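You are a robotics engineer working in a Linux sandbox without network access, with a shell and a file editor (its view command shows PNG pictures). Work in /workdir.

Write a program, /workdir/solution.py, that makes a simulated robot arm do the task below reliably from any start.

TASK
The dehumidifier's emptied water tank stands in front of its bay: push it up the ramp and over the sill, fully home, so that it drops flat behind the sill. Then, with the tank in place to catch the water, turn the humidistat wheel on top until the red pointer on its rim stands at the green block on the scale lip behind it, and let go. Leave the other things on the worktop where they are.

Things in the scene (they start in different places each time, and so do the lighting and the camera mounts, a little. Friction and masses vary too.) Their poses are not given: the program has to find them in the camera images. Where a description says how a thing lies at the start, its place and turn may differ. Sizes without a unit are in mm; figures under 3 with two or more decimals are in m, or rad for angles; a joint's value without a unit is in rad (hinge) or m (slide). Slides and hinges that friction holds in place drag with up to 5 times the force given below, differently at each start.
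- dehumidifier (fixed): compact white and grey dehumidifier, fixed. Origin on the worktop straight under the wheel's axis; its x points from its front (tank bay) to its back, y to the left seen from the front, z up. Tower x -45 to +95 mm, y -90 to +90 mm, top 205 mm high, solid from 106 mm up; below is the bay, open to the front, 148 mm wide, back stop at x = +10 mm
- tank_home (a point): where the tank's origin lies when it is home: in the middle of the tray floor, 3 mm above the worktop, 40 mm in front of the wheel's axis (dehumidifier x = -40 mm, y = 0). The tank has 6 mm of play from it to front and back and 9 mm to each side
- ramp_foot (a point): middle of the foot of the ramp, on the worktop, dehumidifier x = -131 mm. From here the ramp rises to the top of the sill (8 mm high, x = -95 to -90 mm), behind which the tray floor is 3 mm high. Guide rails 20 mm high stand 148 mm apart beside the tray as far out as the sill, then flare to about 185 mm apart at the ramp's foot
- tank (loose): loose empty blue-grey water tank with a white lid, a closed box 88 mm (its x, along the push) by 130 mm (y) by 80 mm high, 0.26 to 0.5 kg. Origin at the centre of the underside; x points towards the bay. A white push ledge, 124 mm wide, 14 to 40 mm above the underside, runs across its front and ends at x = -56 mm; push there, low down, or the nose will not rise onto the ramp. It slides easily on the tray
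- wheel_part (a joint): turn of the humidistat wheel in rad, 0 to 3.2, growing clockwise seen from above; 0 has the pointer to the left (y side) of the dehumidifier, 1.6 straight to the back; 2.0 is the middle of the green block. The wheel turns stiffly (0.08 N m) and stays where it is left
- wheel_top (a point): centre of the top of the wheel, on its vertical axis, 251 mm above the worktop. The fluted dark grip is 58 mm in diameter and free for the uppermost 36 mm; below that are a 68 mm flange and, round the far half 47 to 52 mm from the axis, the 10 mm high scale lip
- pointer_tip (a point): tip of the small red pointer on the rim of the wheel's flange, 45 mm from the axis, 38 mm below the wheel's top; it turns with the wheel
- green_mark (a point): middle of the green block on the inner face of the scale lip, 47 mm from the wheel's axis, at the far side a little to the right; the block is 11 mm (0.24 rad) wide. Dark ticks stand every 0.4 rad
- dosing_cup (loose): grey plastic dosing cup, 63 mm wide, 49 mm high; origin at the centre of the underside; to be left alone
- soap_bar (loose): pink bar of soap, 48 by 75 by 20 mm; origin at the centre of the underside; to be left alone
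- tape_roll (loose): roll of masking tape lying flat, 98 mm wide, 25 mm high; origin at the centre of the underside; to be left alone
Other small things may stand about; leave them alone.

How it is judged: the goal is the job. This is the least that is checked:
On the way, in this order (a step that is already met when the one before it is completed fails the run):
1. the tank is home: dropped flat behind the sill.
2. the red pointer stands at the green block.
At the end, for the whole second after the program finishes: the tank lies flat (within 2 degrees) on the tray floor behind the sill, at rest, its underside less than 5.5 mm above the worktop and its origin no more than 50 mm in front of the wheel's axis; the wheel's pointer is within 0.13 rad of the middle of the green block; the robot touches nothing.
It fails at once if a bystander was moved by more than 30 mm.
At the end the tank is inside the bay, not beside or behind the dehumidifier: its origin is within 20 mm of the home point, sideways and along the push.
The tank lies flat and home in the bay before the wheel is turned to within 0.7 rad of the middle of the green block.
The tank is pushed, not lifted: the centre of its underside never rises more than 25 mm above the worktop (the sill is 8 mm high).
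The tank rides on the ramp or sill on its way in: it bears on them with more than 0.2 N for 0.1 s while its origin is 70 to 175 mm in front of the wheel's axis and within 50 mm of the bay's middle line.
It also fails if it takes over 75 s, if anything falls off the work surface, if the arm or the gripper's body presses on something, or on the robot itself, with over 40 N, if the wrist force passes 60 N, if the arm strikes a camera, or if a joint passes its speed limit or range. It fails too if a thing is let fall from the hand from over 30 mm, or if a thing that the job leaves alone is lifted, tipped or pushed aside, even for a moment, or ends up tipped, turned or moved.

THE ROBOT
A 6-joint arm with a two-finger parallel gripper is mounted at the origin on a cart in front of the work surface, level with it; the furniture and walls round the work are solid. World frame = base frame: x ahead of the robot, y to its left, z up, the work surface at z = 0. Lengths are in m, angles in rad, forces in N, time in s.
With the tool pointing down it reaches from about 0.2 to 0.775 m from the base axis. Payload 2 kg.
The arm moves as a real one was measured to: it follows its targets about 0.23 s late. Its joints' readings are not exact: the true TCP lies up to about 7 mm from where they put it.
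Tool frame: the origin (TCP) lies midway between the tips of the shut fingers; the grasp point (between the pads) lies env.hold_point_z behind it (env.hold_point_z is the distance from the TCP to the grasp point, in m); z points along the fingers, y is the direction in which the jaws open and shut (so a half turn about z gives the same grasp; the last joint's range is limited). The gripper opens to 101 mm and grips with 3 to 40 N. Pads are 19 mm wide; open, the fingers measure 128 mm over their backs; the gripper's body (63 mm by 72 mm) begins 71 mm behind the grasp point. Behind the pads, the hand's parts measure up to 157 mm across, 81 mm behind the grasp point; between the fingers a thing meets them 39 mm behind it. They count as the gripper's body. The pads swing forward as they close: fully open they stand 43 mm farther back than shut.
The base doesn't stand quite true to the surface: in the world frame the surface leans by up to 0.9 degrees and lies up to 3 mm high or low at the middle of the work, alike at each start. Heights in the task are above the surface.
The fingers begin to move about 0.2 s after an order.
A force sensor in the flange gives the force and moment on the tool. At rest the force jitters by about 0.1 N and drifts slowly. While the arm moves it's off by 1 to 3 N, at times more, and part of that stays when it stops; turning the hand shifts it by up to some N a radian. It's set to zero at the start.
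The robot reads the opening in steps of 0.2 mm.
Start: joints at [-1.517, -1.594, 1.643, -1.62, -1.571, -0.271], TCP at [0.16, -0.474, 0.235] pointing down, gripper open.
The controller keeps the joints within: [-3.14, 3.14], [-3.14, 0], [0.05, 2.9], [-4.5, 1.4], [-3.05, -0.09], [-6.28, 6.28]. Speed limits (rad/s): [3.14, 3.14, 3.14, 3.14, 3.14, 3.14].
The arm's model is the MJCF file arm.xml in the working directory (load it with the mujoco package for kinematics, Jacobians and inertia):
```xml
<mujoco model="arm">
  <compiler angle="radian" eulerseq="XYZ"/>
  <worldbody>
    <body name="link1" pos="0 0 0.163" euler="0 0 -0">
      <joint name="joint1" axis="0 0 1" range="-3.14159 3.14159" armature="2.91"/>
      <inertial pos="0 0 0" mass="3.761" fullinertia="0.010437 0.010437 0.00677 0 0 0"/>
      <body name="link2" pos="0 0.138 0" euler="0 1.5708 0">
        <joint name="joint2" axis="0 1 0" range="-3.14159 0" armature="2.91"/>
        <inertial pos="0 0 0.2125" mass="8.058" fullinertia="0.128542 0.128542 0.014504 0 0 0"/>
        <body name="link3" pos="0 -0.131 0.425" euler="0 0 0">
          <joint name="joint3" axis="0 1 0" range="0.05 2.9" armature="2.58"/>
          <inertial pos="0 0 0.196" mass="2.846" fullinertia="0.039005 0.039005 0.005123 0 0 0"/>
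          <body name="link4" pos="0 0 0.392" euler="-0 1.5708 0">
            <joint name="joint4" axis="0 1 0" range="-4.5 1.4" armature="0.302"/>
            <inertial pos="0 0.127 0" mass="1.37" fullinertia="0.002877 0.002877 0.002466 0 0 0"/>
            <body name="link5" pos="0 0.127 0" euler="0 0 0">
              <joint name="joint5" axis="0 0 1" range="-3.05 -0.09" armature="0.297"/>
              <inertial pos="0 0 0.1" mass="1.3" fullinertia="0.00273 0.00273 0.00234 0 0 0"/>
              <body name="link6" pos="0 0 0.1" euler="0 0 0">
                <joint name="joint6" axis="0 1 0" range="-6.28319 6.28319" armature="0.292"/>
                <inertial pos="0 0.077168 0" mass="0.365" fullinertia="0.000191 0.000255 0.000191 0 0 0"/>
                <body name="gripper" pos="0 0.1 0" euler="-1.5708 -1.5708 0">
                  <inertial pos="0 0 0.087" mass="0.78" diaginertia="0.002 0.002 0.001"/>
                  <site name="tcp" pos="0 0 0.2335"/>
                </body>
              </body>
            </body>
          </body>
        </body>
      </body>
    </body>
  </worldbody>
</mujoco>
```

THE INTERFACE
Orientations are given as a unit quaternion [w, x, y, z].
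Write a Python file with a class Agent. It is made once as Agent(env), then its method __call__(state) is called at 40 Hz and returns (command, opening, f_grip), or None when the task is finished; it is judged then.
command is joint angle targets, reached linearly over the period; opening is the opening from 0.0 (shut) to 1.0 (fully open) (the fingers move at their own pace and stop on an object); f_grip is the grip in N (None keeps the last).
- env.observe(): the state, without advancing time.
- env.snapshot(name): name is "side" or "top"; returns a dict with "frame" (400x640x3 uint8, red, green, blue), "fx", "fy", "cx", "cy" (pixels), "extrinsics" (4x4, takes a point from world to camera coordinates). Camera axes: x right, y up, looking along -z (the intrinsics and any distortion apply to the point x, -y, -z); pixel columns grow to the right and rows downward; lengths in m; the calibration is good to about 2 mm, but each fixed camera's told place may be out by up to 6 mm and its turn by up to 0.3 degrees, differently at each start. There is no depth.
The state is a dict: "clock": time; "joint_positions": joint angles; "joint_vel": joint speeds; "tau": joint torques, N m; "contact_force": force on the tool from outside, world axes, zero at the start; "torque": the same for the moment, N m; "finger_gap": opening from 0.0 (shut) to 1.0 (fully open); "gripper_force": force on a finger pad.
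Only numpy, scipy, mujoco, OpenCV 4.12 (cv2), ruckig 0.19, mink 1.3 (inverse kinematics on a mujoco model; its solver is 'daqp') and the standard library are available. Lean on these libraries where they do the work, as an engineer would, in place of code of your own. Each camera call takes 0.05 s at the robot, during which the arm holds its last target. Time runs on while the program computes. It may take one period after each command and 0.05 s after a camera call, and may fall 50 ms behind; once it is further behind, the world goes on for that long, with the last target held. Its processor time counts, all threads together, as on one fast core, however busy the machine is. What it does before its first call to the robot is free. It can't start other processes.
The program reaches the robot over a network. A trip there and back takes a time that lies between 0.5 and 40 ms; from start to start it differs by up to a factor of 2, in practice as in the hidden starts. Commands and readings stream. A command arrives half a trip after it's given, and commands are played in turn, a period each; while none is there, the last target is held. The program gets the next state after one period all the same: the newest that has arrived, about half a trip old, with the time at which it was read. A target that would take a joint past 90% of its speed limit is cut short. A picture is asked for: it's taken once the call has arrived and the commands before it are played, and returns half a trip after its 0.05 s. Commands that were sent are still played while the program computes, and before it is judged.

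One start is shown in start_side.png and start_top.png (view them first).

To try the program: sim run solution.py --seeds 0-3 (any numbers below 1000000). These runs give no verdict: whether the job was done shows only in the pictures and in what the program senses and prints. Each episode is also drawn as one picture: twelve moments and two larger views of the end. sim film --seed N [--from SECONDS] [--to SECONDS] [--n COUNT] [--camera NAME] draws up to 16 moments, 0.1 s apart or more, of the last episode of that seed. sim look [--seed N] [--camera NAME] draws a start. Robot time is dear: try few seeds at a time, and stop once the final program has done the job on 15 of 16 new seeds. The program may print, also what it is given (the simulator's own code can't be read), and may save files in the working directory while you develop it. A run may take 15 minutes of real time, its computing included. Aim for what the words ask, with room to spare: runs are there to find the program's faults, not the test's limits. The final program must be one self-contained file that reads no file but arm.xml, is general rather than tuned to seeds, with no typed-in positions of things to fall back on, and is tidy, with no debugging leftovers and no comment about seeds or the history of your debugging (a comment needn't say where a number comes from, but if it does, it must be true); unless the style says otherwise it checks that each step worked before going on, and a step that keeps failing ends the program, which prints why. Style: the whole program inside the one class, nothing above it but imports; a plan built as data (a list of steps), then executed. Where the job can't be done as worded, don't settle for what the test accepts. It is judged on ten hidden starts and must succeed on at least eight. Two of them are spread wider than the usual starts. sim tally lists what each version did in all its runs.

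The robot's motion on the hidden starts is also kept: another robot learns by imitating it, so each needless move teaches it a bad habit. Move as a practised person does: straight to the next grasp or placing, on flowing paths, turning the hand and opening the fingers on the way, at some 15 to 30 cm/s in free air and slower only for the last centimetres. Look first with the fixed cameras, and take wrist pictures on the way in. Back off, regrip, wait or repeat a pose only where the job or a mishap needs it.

View /workdir/start_side.png

View /workdir/start_top.png

```bash
cd /workdir; ls -la; sim --help; sim run --help; sim look --help; sim film --help; nproc; python -V
```

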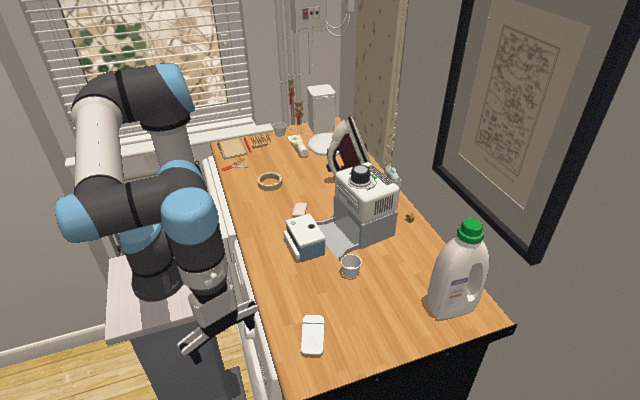

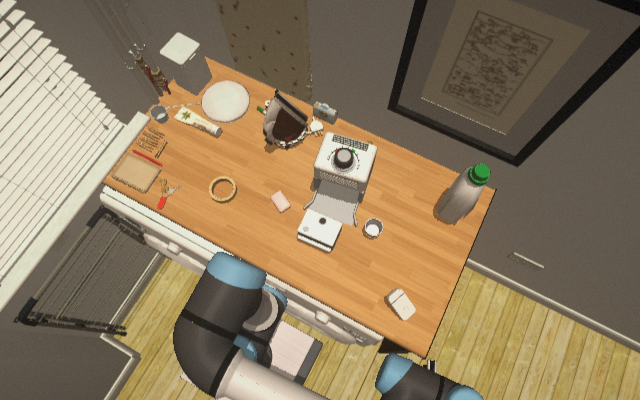

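```text
total 900
drwxr-xr-x  3 agent agent   4096 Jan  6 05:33 .
drwxr-xr-x 23 root  root    4096 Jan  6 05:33 ..
-rw-r--r--  1 agent agent   1909 Jan  1  1970 arm.xml
drwxr-xr-x  2 agent agent   4096 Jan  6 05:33 pics
-rw-r--r--  1 agent agent 452358 Jan  1  1970 start_side.png
-rw-r--r--  1 agent agent 450502 Jan  1  1970 start_top.png
usage: sim [-h] {run,look,film,tally} ...

positional arguments:
  {run,look,film,tally}

options:
  -h, --help            show this help message and exit
usage: sim run [-h] [--seeds SEEDS] [--film] program

positional arguments:
  program

options:
  -h, --help     show this help message and exit
  --seeds SEEDS
  --film
usage: sim look [-h] [--seed SEED] [--camera CAMERA]

options:
  -h, --help       show this help message and exit
  --seed SEED
  --camera CAMERA
usage: sim film [-h] [--seed SEED] [--from START] [--to STOP] [--n N]
                [--camera CAMERA]

options:
  -h, --help       show this help message and exit
  --seed SEED
  --from START
  --to STOP
  --n N
  --camera CAMERA
4
Python 3.13.15
```

```bash
cd /workdir; mkdir -p data; cat > grab.py <<'E'
import numpy as np, time, pickle, os
class Agent:
    def __init__(s, env):
        s.env=env
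        d={n:env.snapshot(n) for n in ('side','top')}
        d['st']=env.observe()
        print(env.hold_point_z, [a for a in dir(env) if not a.startswith('_')], d['st'])
        for n in ('side','top'): print({k:v for k,v in d[n].items() if k!='frame'})
        i=len(os.listdir('/workdir/data'))
        pickle.dump(d,open(f'/workdir/data/s{i}.pkl','wb'))
    def __call__(s,st): return None
E
time sim run grab.py --seeds 0-1; ls data pics; sim look --seed 2; ls pics
```

```text
seed 0: ran (1.41 s)
  peaks (forces smoothed over 0.04 s; joint_speed as a share of its limit): {'wrist_N': 0.03, 'joint_speed': 0.0}
  printed:
    0.015 ['Unreachable', 'hold_point_z', 'observe', 'snapshot'] {'clock': 0.1083, 'joint_positions': array([-1.517304, -1.5939  ,  1.643388, -1.6203  , -1.5708  , -0.271308]), 'joint_vel': array([ 1.80171407e-04,  2.33752481e-04,  7.49307766e-05, -1.17376117e-04,
            9.84789558e-04,  1.48947427e-04]), 'tau': array([-9.47197742e-02, -2.17812858e+01, -2.24751742e+01, -2.38856370e+00,
           -1.91055609e-02,  4.74018244e-03]), 'contact_force': array([-0.06768696,  0.13482372,  0.01977223]), 'torque': array([ 0.00310145, -0.00500571, -0.00618387]), 'gripper_force': 0.0, 'finger_gap': 0.9995039682539683}
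    {'fx': 423.5287072270344, 'fy': 423.5287072270344, 'cx': 322.44748242135756, 'cy': 194.5838599255697, 'extrinsics': array([[ 0.93860489, -0.34485309, -0.00985952, -0.49440394],
           [ 0.21762393,  0.5696593 ,  0.79254534, -0.24279218],
           [-0.26769514, -0.74603259,  0.60973329, -1.28260663],
           [ 0.        ,  0.        ,  0.        ,  1.        ]])}
    {'fx': 427.38056520355417, 'fy': 427.38056520355417, 'cx': 323.42142762907275, 'cy': 194.15890316669783, 'extrinsics': array([[ 0.45096005, -0.89249413,  0.00944729, -0.22698632],
           [ 0.83660316,  0.42636039,  0.34396506, -0.5244767 ],
           [-0.31101475, -0.14721087,  0.93893492, -1.32946604],
           [ 0.        ,  0.        ,  0.        ,  1.        ]])}
seed 1: ran (1.4 s)
  peaks (forces smoothed over 0.04 s; joint_speed as a share of its limit): {'wrist_N': 0.03, 'joint_speed': 0.0}
  printed:
    0.015 ['Unreachable', 'hold_point_z', 'observe', 'snapshot'] {'clock': 0.1, 'joint_positions': array([-1.517304, -1.5939  ,  1.6434  , -1.6203  , -1.570812, -0.271308]), 'joint_vel': array([ 0.00080714, -0.00021702,  0.0009982 ,  0.00051216,  0.00040247,
            0.00028006]), 'tau': array([-8.56551608e-02, -2.17595068e+01, -2.24843327e+01, -2.38503384e+00,
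           -2.10196977e-02,  7.35074849e-03]), 'contact_force': array([ 0.21892967, -0.02648514,  0.0790959 ]), 'torque': array([-0.0020191 ,  0.00191197, -0.00407311]), 'gripper_force': 0.0, 'finger_gap': 0.9995039682539683}
    {'fx': 423.5287072270344, 'fy': 423.5287072270344, 'cx': 322.44748242135756, 'cy': 194.5838599255697, 'extrinsics': array([[ 9.44622738e-01, -3.28157096e-01,  8.96071199e-04,
            -5.04134809e-01],
           [ 2.07800502e-01,  6.00276940e-01,  7.72325415e-01,
            -2.15889310e-01],
           [-2.53981956e-01, -7.29369944e-01,  6.35226456e-01,
            -1.29990630e+00],
           [ 0.00000000e+00,  0.00000000e+00,  0.00000000e+00,
             1.00000000e+00]])}
    {'fx': 427.38056520355417, 'fy': 427.38056520355417, 'cx': 323.42142762907275, 'cy': 194.15890316669783, 'extrinsics': array([[ 0.44108252, -0.89746437, -0.00197895, -0.21978423],
           [ 0.84984281,  0.41696686,  0.32234429, -0.49081769],
           [-0.28846736, -0.14386222,  0.94662043, -1.34015176],
           [ 0.        ,  0.        ,  0.        ,  1.        ]])}
2 run
data:
s0.pkl
s1.pkl

pics:
picture: /workdir/pics/look_1.png
look_1.png

real	0m5.416s
user	0m0.031s
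sys	0m0.000s
```

```bash
cd /workdir; sed -i '/print/d' grab.py; sed -i '/for n in (.side.,.top.): *$/d' grab.py; cat grab.py; sim run grab.py --seeds 2-11 | grep -v peaks; cat > zoom.py <<'E'
import pickle,cv2,numpy as np,sys
def proj(c,P):
    p=c['extrinsics'][:3,:3]@P+c['extrinsics'][:3,3]
    return np.array([c['cx']+c['fx']*p[0]/-p[2], c['cy']+c['fy']*-p[1]/-p[2]])
for n in ('top','side'):
    ims=[]
    for i in range(12):
        c=pickle.load(open(f'data/s{i}.pkl','rb'))[n]
        u,v=proj(c,np.array([.6,-.05,.1])).astype(int)
        ims.append(cv2.resize(c['frame'][v-90:v+90,u-100:u+100,::-1],None,fx=2.5,fy=2.5,interpolation=cv2.INTER_CUBIC))
        if i==0: print(np.linalg.inv(c['extrinsics'])[:3,3])
    cv2.imwrite(f'z_{n}.png',np.vstack([np.hstack(ims[k*4:k*4+4]) for k in range(3)]))
E
python zoom.py
```

View /workdir/z_top.png

View /workdir/z_side.png

```text
import numpy as np, time, pickle, os
class Agent:
    def __init__(s, env):
        s.env=env
        d={n:env.snapshot(n) for n in ('side','top')}
        d['st']=env.observe()
        i=len(os.listdir('/workdir/data'))
        pickle.dump(d,open(f'/workdir/data/s{i}.pkl','wb'))
    def __call__(s,st): return None
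seed 2: ran (1.41 s)
seed 3: ran (1.4 s)
seed 4: ran (1.4 s)
seed 5: ran (1.4 s)
seed 6: ran (1.4 s)
seed 7: ran (1.4 s)
seed 8: ran (1.4 s)
seed 9: ran (1.41 s)
seed 10: ran (1.41 s)
seed 11: ran (1.41 s)
10 run
[ 0.12747083 -0.18539102  1.42639237]
[ 0.19092637 -0.98395462  0.99292341]
```

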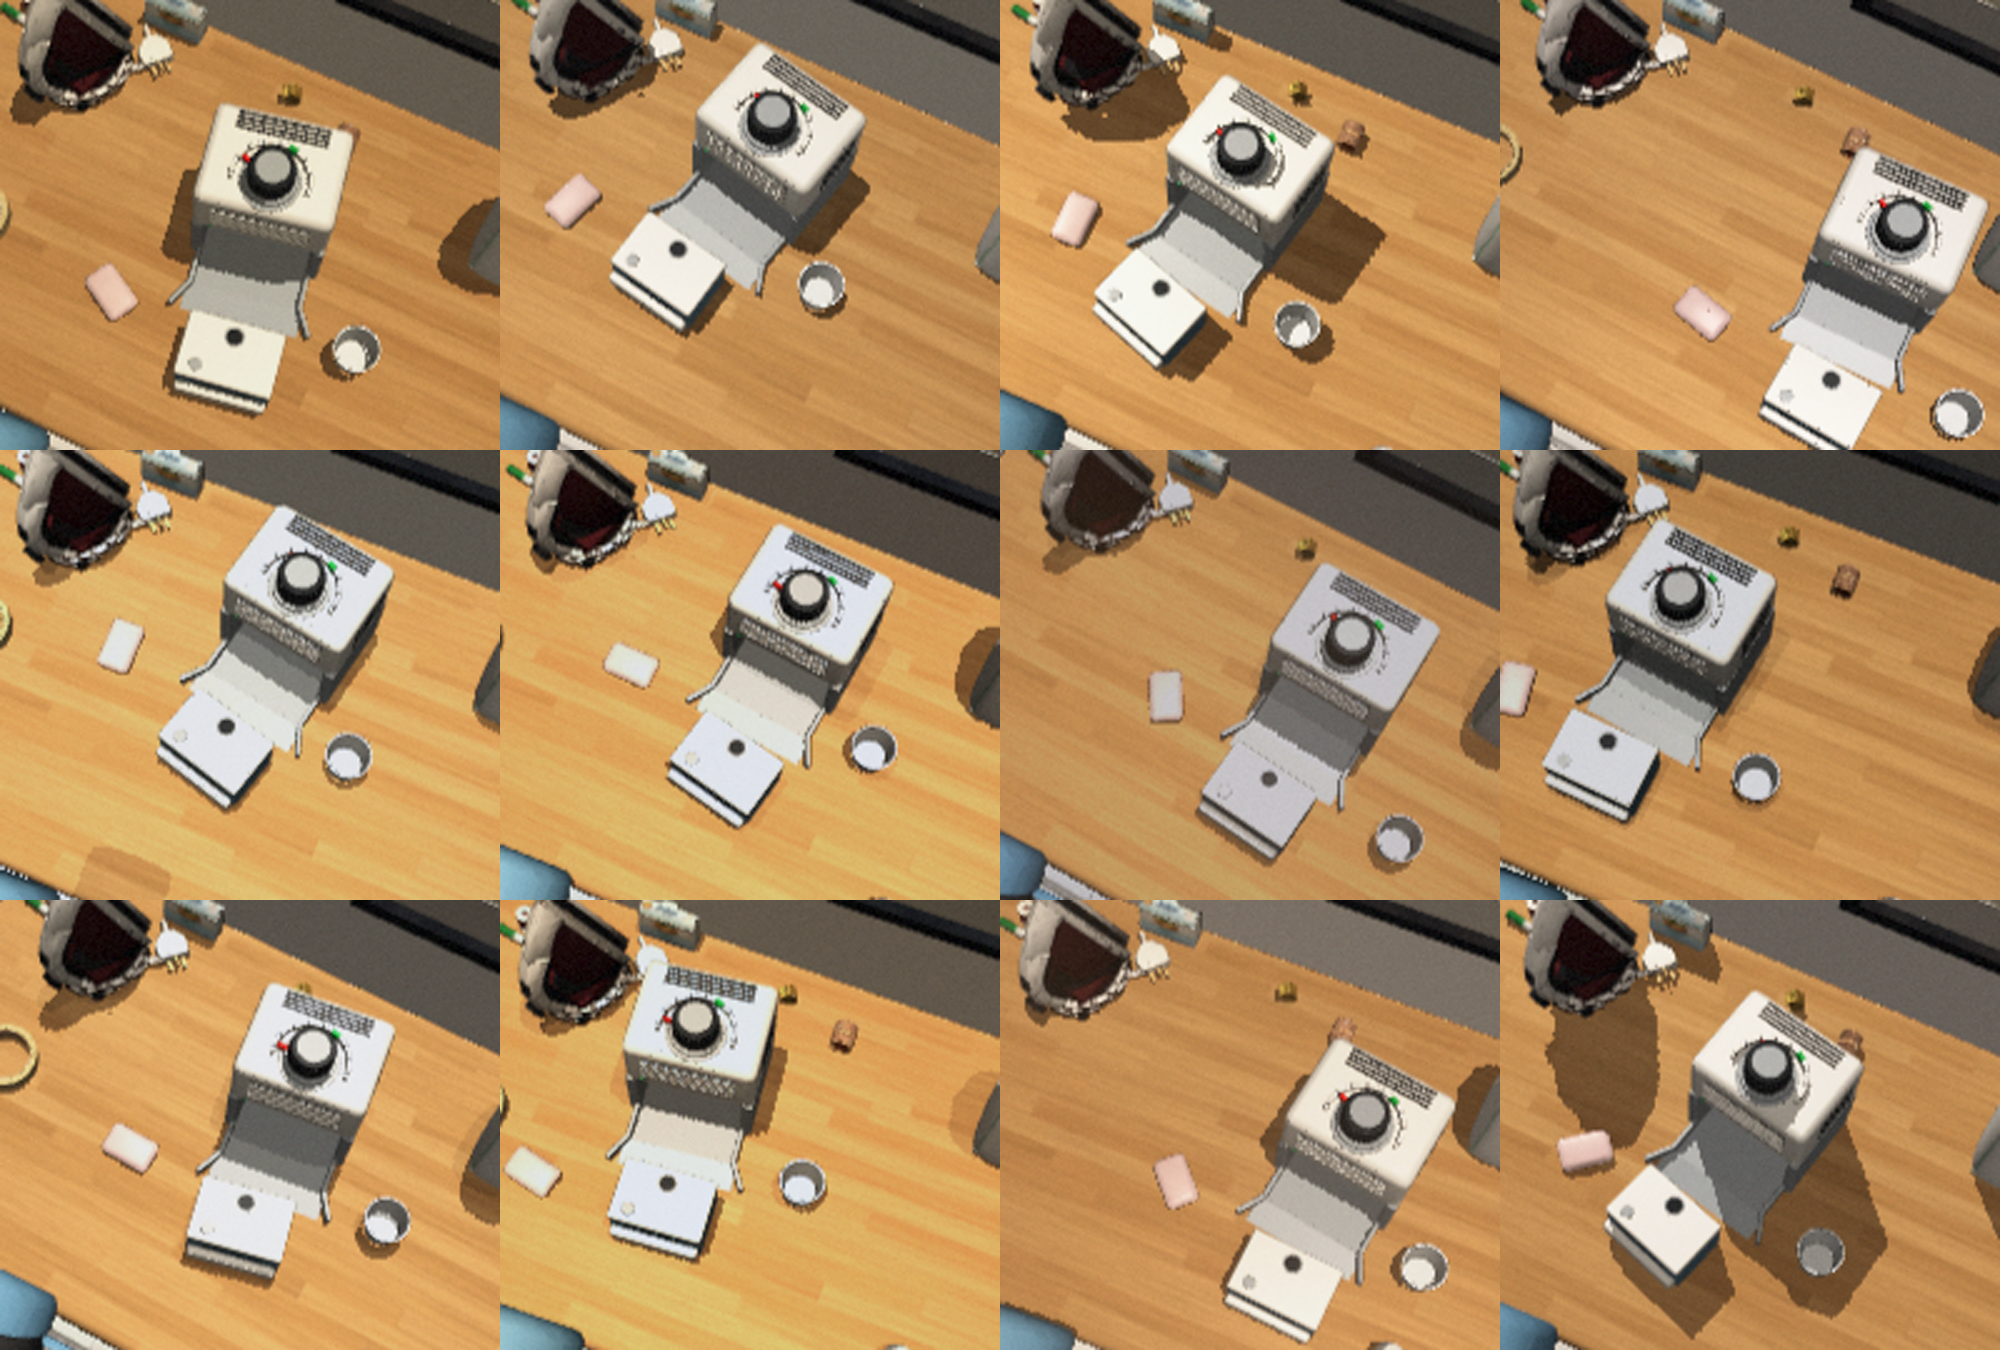

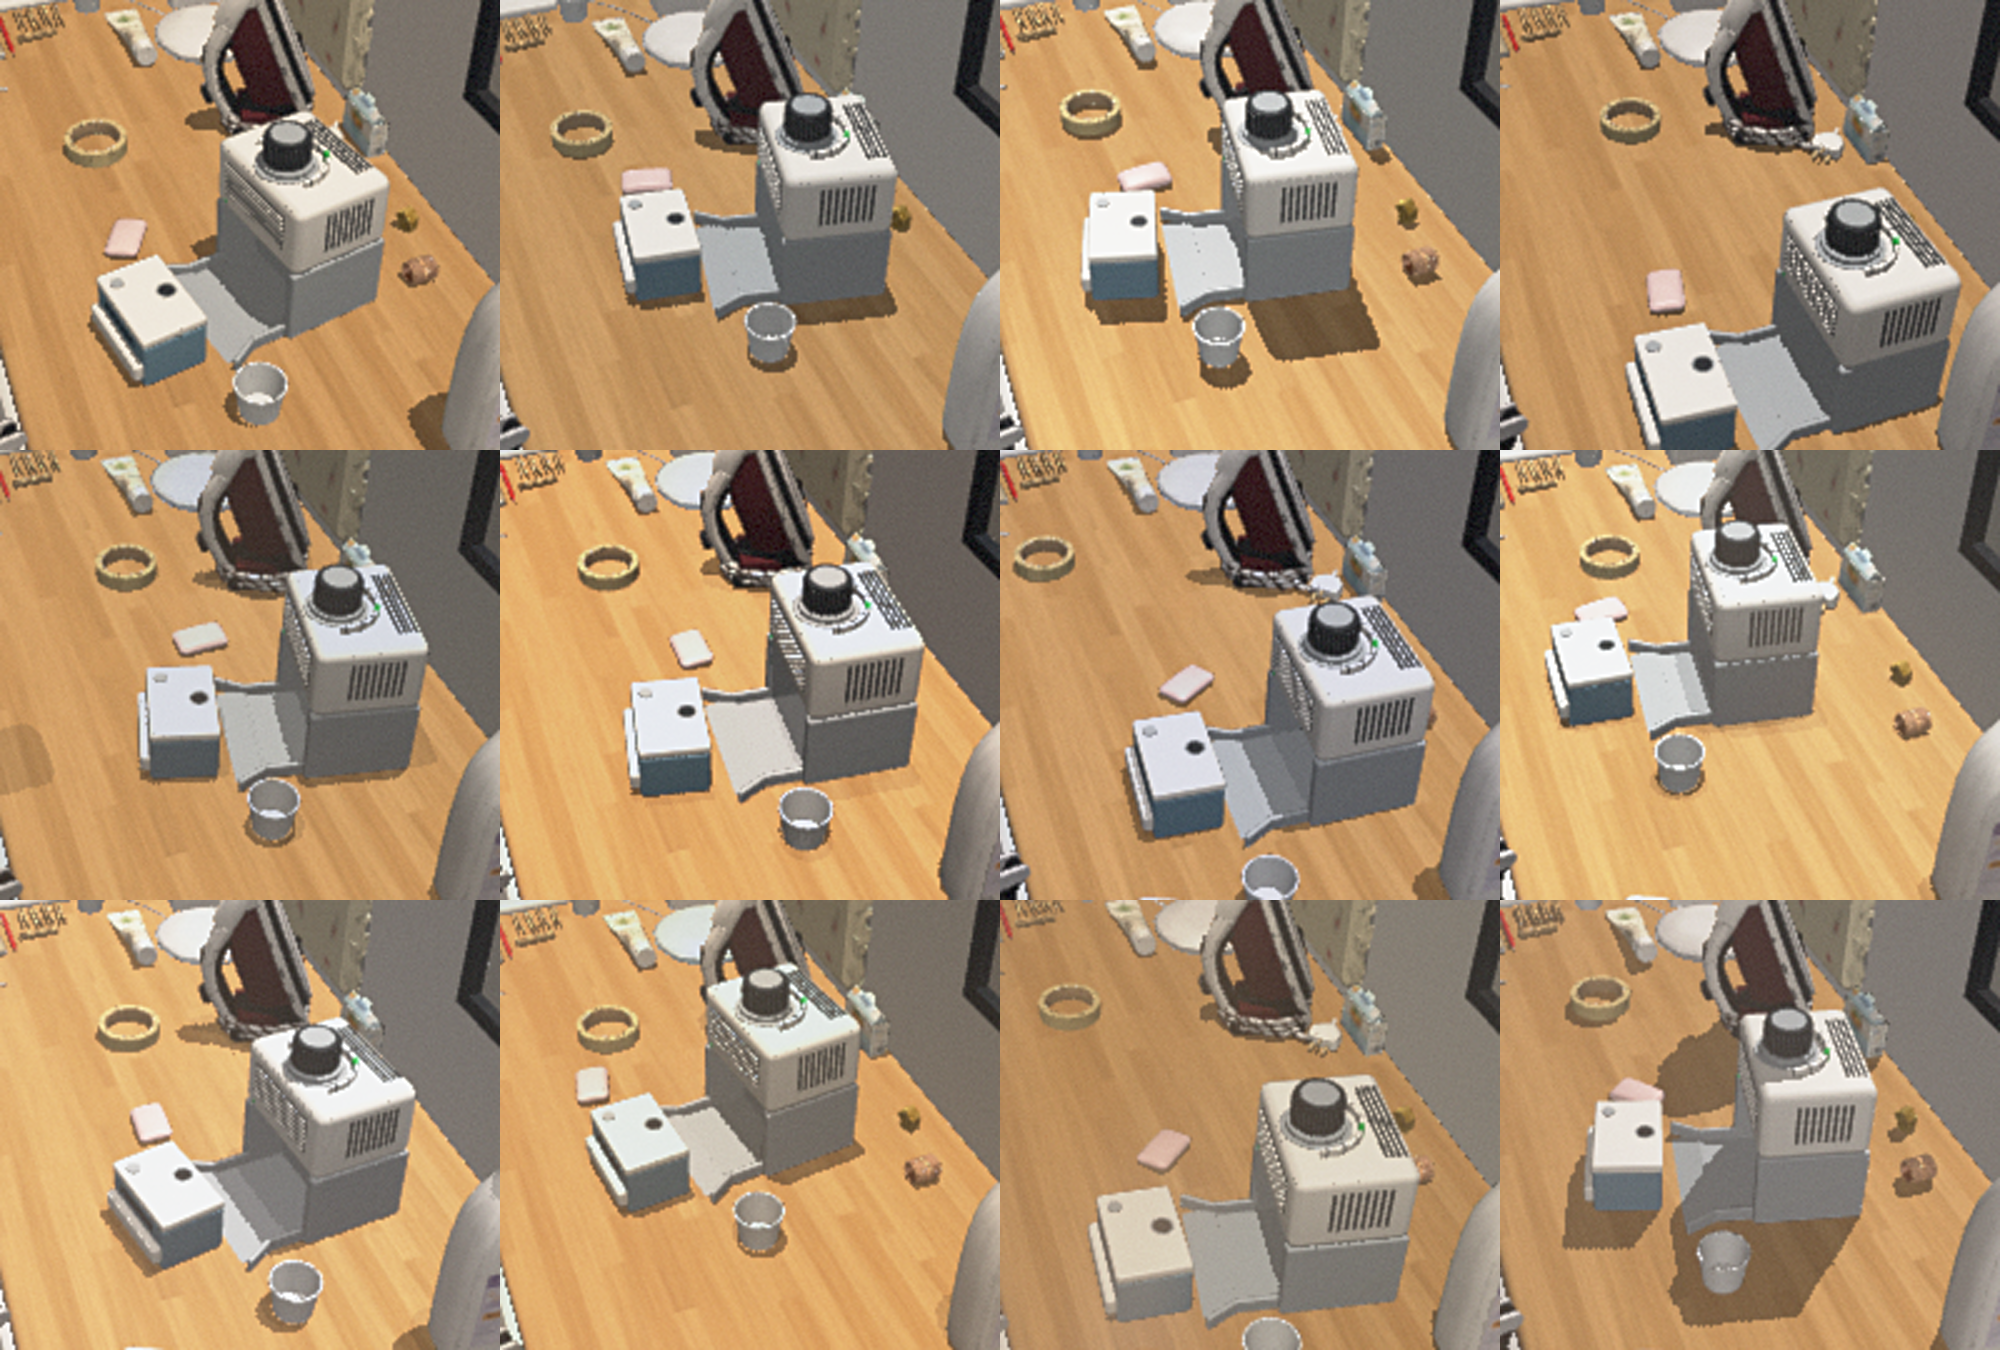

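```bash
cd /workdir; cat > zoom2.py <<'E'
import pickle,cv2,numpy as np,sys
C={'top':[(272,175),(772,118),(1243,150),(1903,222),(300,575),(805,595),(1350,637),(1680,590),(312,1050),(696,1020),(1367,1112),(1768,1068)],
'side':[(288,145),(808,118),(1268,118),(1855,228),(340,592),(828,592),(1333,628),(1737,545),(316,1050),(766,993),(1318,1105),(1788,1035)]}
def proj(c,P):
    p=c['extrinsics'][:3,:3]@P+c['extrinsics'][:3,3]
    return np.array([c['cx']+c['fx']*p[0]/-p[2], c['cy']+c['fy']*-p[1]/-p[2]])
for n in ('top','side'):
    ims=[]
    for i in range(12):
        c=pickle.load(open(f'data/s{i}.pkl','rb'))[n]
        u,v=proj(c,np.array([.6,-.05,.1])).astype(int)
        u=u-100+int(C[n][i][0]%500/2.5); v=v-90+int(C[n][i][1]%450/2.5)
        ims.append(cv2.resize(c['frame'][v-24:v+24,u-24:u+24,::-1],None,fx=10,fy=10,interpolation=cv2.INTER_NEAREST))
    cv2.imwrite(f'z_{n}.png',np.vstack([np.hstack(ims[k*4:k*4+4]) for k in range(3)]))
E
python zoom2.py
```

View /workdir/z_top.png

View /workdir/z_side.png

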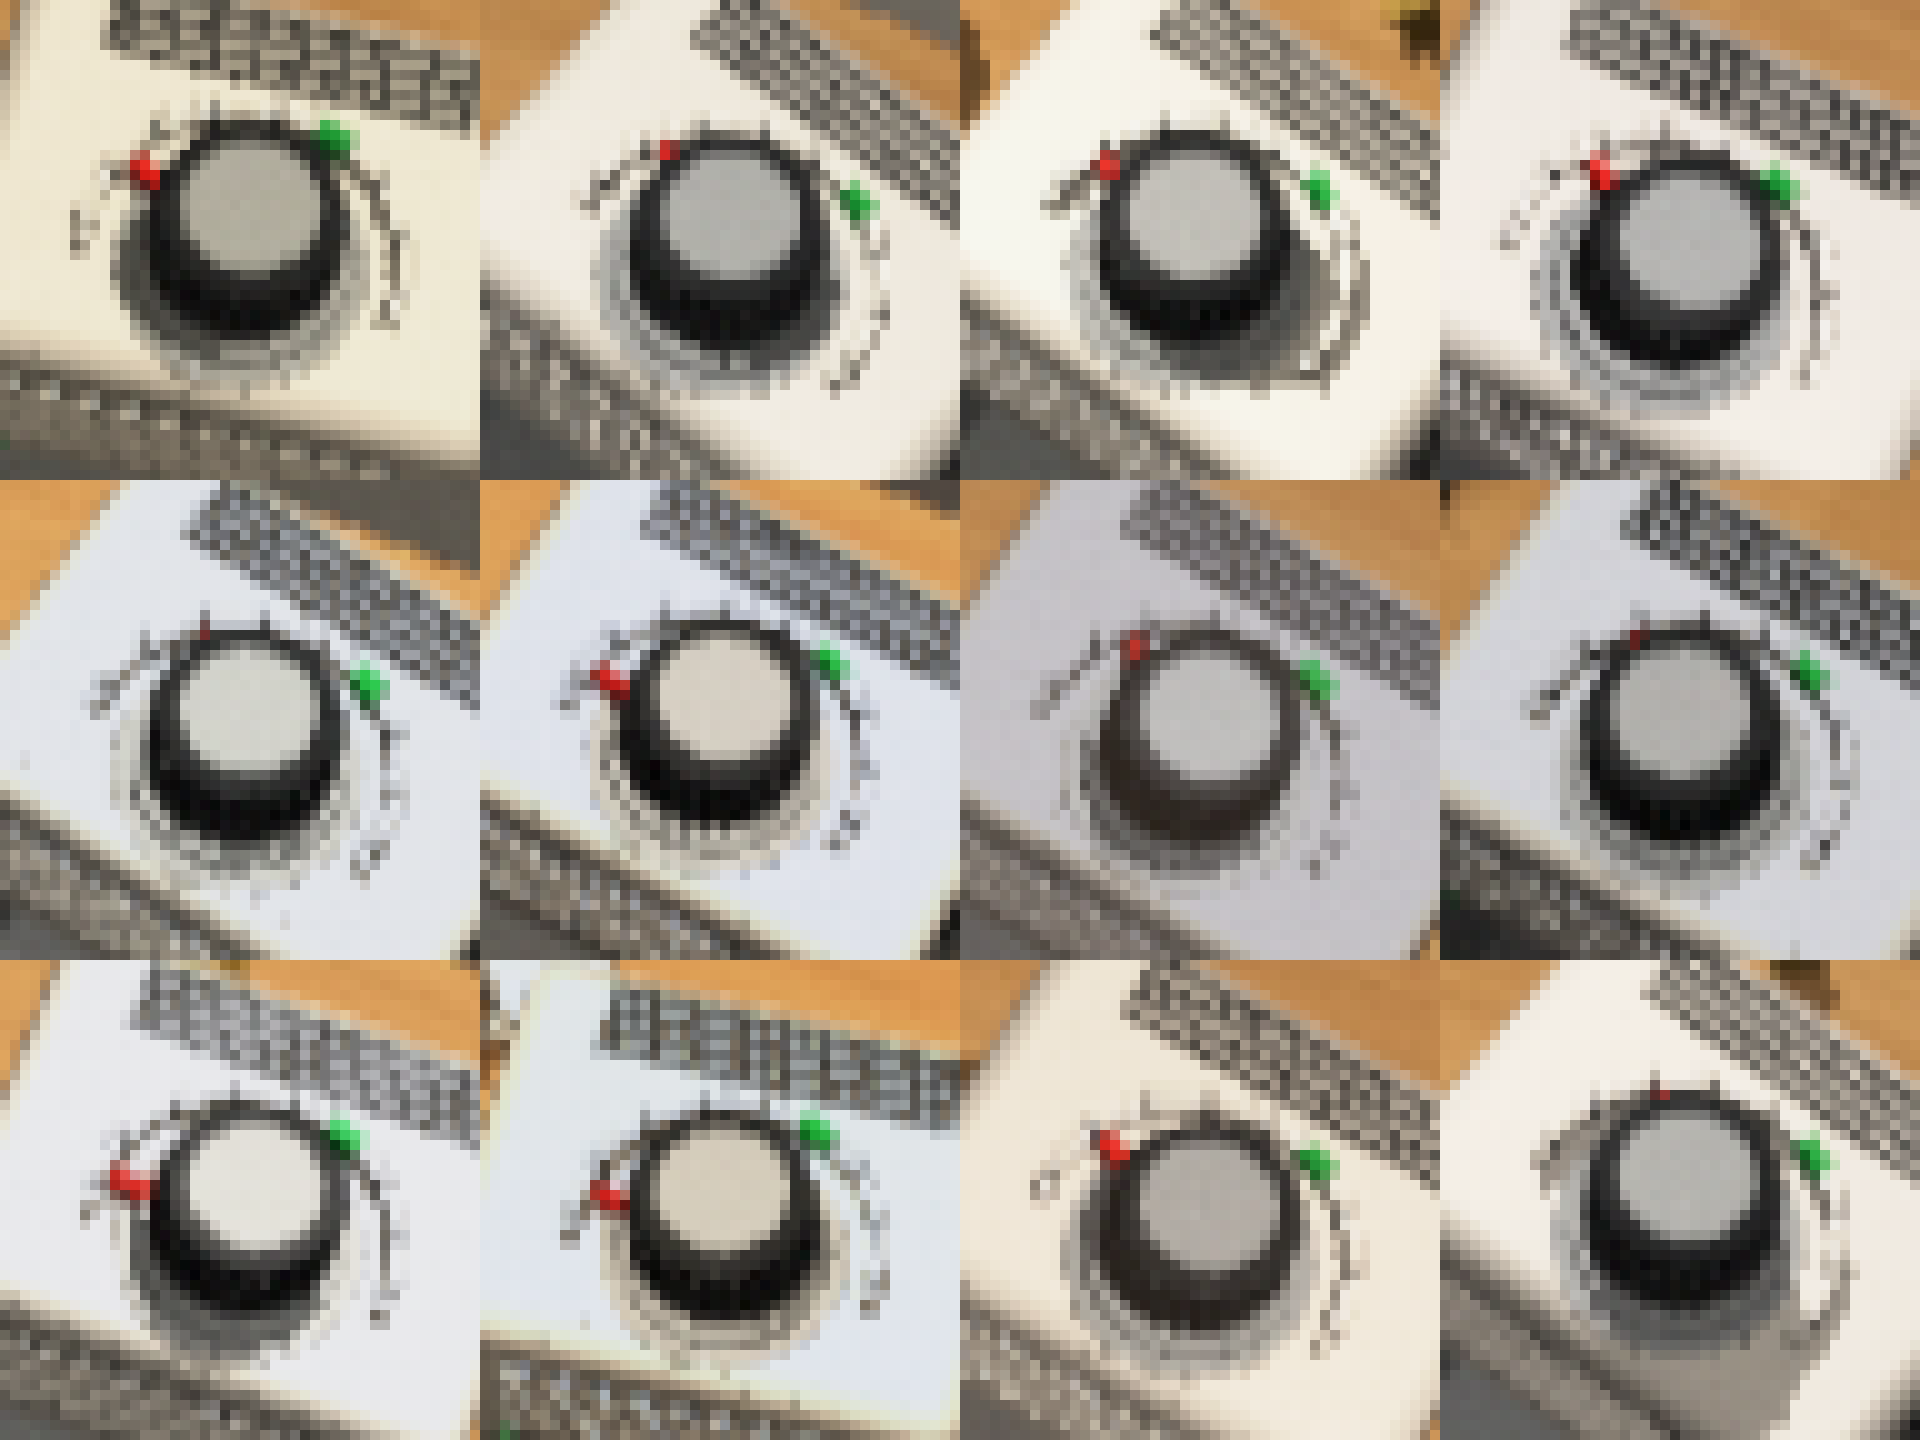

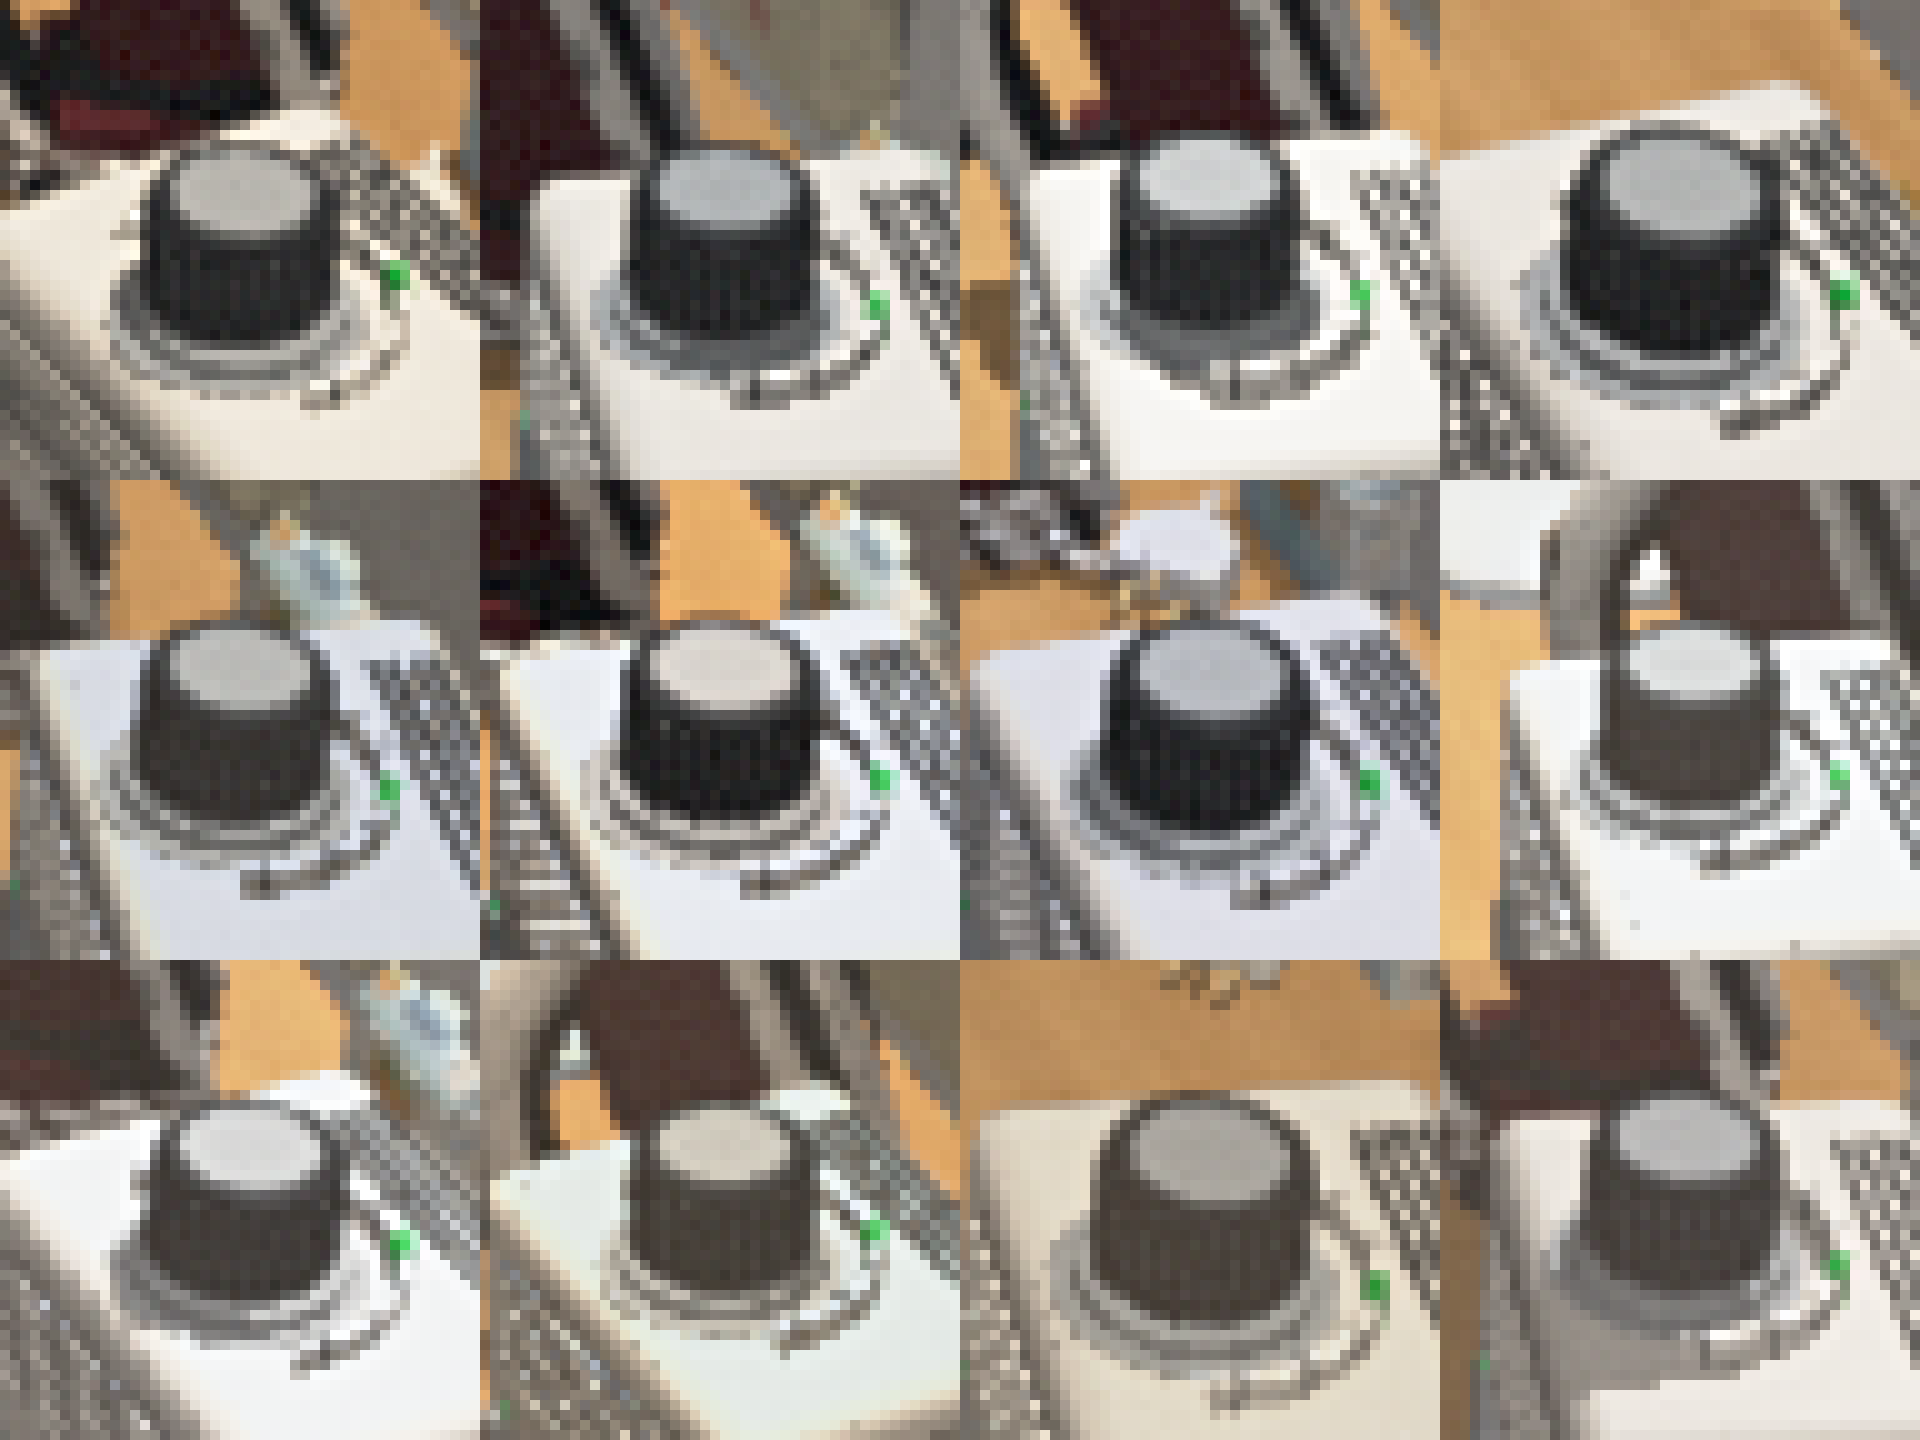

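```bash
cd /workdir; cat > p0.py <<'E'
import pickle,cv2,numpy as np,sys
def proj(c,P):
    p=P@c['extrinsics'][:3,:3].T+c['extrinsics'][:3,3]
    return np.stack([c['cx']+c['fx']*p[...,0]/-p[...,2], c['cy']+c['fy']*p[...,1]/p[...,2]],-1)
def samp(c,P,img=None):
    uv=proj(c,P).astype(np.float32)
    return cv2.remap(c['frame'] if img is None else img,uv[...,0],uv[...,1],cv2.INTER_LINEAR)
def grid(xs,ys,z,o=(0,0,0)):
    X,Y=np.meshgrid(xs,ys,indexing='ij');c,s=np.cos(o[2]),np.sin(o[2])
    return np.stack([o[0]+c*X-s*Y,o[1]+s*X+c*Y,X*0+z],-1)
if __name__=='__main__':
  r=.001
  xs=np.arange(.35,.85,r);ys=np.arange(-.4,.4,r)
  a=np.arange(-29,30)*r;R=np.hypot(*np.meshgrid(a,a));T=(R<.022).astype(np.float32);M=(R<.028).astype(np.float32)
  out={k:[] for k in range(6)}
  for i in range(12):
    d=pickle.load(open(f'data/s{i}.pkl','rb'));res=[]
    for n in('top','side'):
        c=d[n];g=samp(c,grid(xs,ys,.251)).astype(np.float32).mean(-1)
        m=np.nan_to_num(cv2.matchTemplate(g,T,cv2.TM_CCOEFF_NORMED,mask=M),posinf=0)
        k=np.unravel_index(m.argmax(),m.shape);p=np.array([xs[k[0]+29],ys[k[1]+29]])
        m2=m.copy();m2[max(0,k[0]-20):k[0]+20,max(0,k[1]-20):k[1]+20]=0
        b=np.arange(-.06,.06,r);G=grid(b,b,.212,(*p,0));im=samp(c,G).astype(float);w=np.clip(im[...,1]-np.maximum(im[...,0],im[...,2])-25,0,None)
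        gp=(G*w[...,None]).sum((0,1))/w.sum()
        yaw=np.arctan2(*(gp[:2]-p)[::-1])-(np.pi/2-2)
        res.append((p,yaw));print(i,n,p.round(4),m.max().round(2),m2.max().round(2),yaw.round(3),np.hypot(*(gp[:2]-p)).round(4),end=' | ')
    print(((res[0][0]-res[1][0])*1000).round())
    for j,n in enumerate(('top','side')):
      for k,z in enumerate((.205,.08,.0)):
        out[j*3+k].append(samp(d[n],grid(np.arange(.15,-.3,-.00075),np.arange(.2,-.2,-.00075),z,(*res[j][0],res[0][1]))))
  o=[np.mean(out[k],0) for k in range(6)]
  cv2.imwrite('z.png',np.vstack([np.hstack(o[:3]),np.hstack(o[3:])])[...,::-1].astype(np.uint8))
E
python p0.py
```

View /workdir/z.png

```text
0 top [ 0.628 -0.054] 0.91 0.78 0.255 0.0505 | 0 side [ 0.634 -0.067] 0.82 0.64 0.345 0.0512 | [-6. 13.]
1 top [ 0.692 -0.022] 0.91 0.74 -0.179 0.0509 | 1 side [ 0.683 -0.022] 0.87 0.63 -0.063 0.0494 | [9. 0.]
2 top [ 0.64  -0.006] 0.92 0.72 -0.118 0.0505 | 2 side [0.638 0.004] 0.9 0.63 -0.056 0.0499 | [  2. -10.]
3 top [ 0.642 -0.224] 0.91 0.79 0.083 0.051 | 3 side [ 0.642 -0.223] 0.83 0.73 0.175 0.0511 | [ 0. -1.]
4 top [ 0.694 -0.069] 0.91 0.75 -0.147 0.0502 | 4 side [ 0.697 -0.07 ] 0.87 0.65 -0.044 0.0501 | [-3.  1.]
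5 top [ 0.679 -0.08 ] 0.91 0.78 -0.044 0.0509 | 5 side [ 0.681 -0.072] 0.88 0.71 0.055 0.0501 | [-2. -8.]
6 top [ 0.656 -0.146] 0.92 0.77 -0.013 0.0507 | 6 side [ 0.66  -0.138] 0.86 0.72 0.079 0.0508 | [-4. -8.]
7 top [0.617 0.058] 0.92 0.77 -0.048 0.051 | 7 side [0.612 0.061] 0.88 0.69 0.028 0.05 | [ 5. -3.]
8 top [ 0.675 -0.085] 0.92 0.77 0.163 0.0509 | 8 side [ 0.661 -0.082] 0.86 0.69 0.258 0.0509 | [14. -3.]
9 top [0.654 0.054] 0.91 0.65 0.18 0.0509 | 9 side [0.654 0.048] 0.88 0.67 0.256 0.0518 | [0. 6.]
10 top [ 0.618 -0.186] 0.9 0.81 -0.112 0.051 | 10 side [ 0.618 -0.177] 0.86 0.71 -0.023 0.0503 | [ 0. -9.]
11 top [ 0.629 -0.048] 0.91 0.78 -0.157 0.0503 | 11 side [ 0.641 -0.038] 0.91 0.62 -0.07 0.0498 | [-12. -10.]
```

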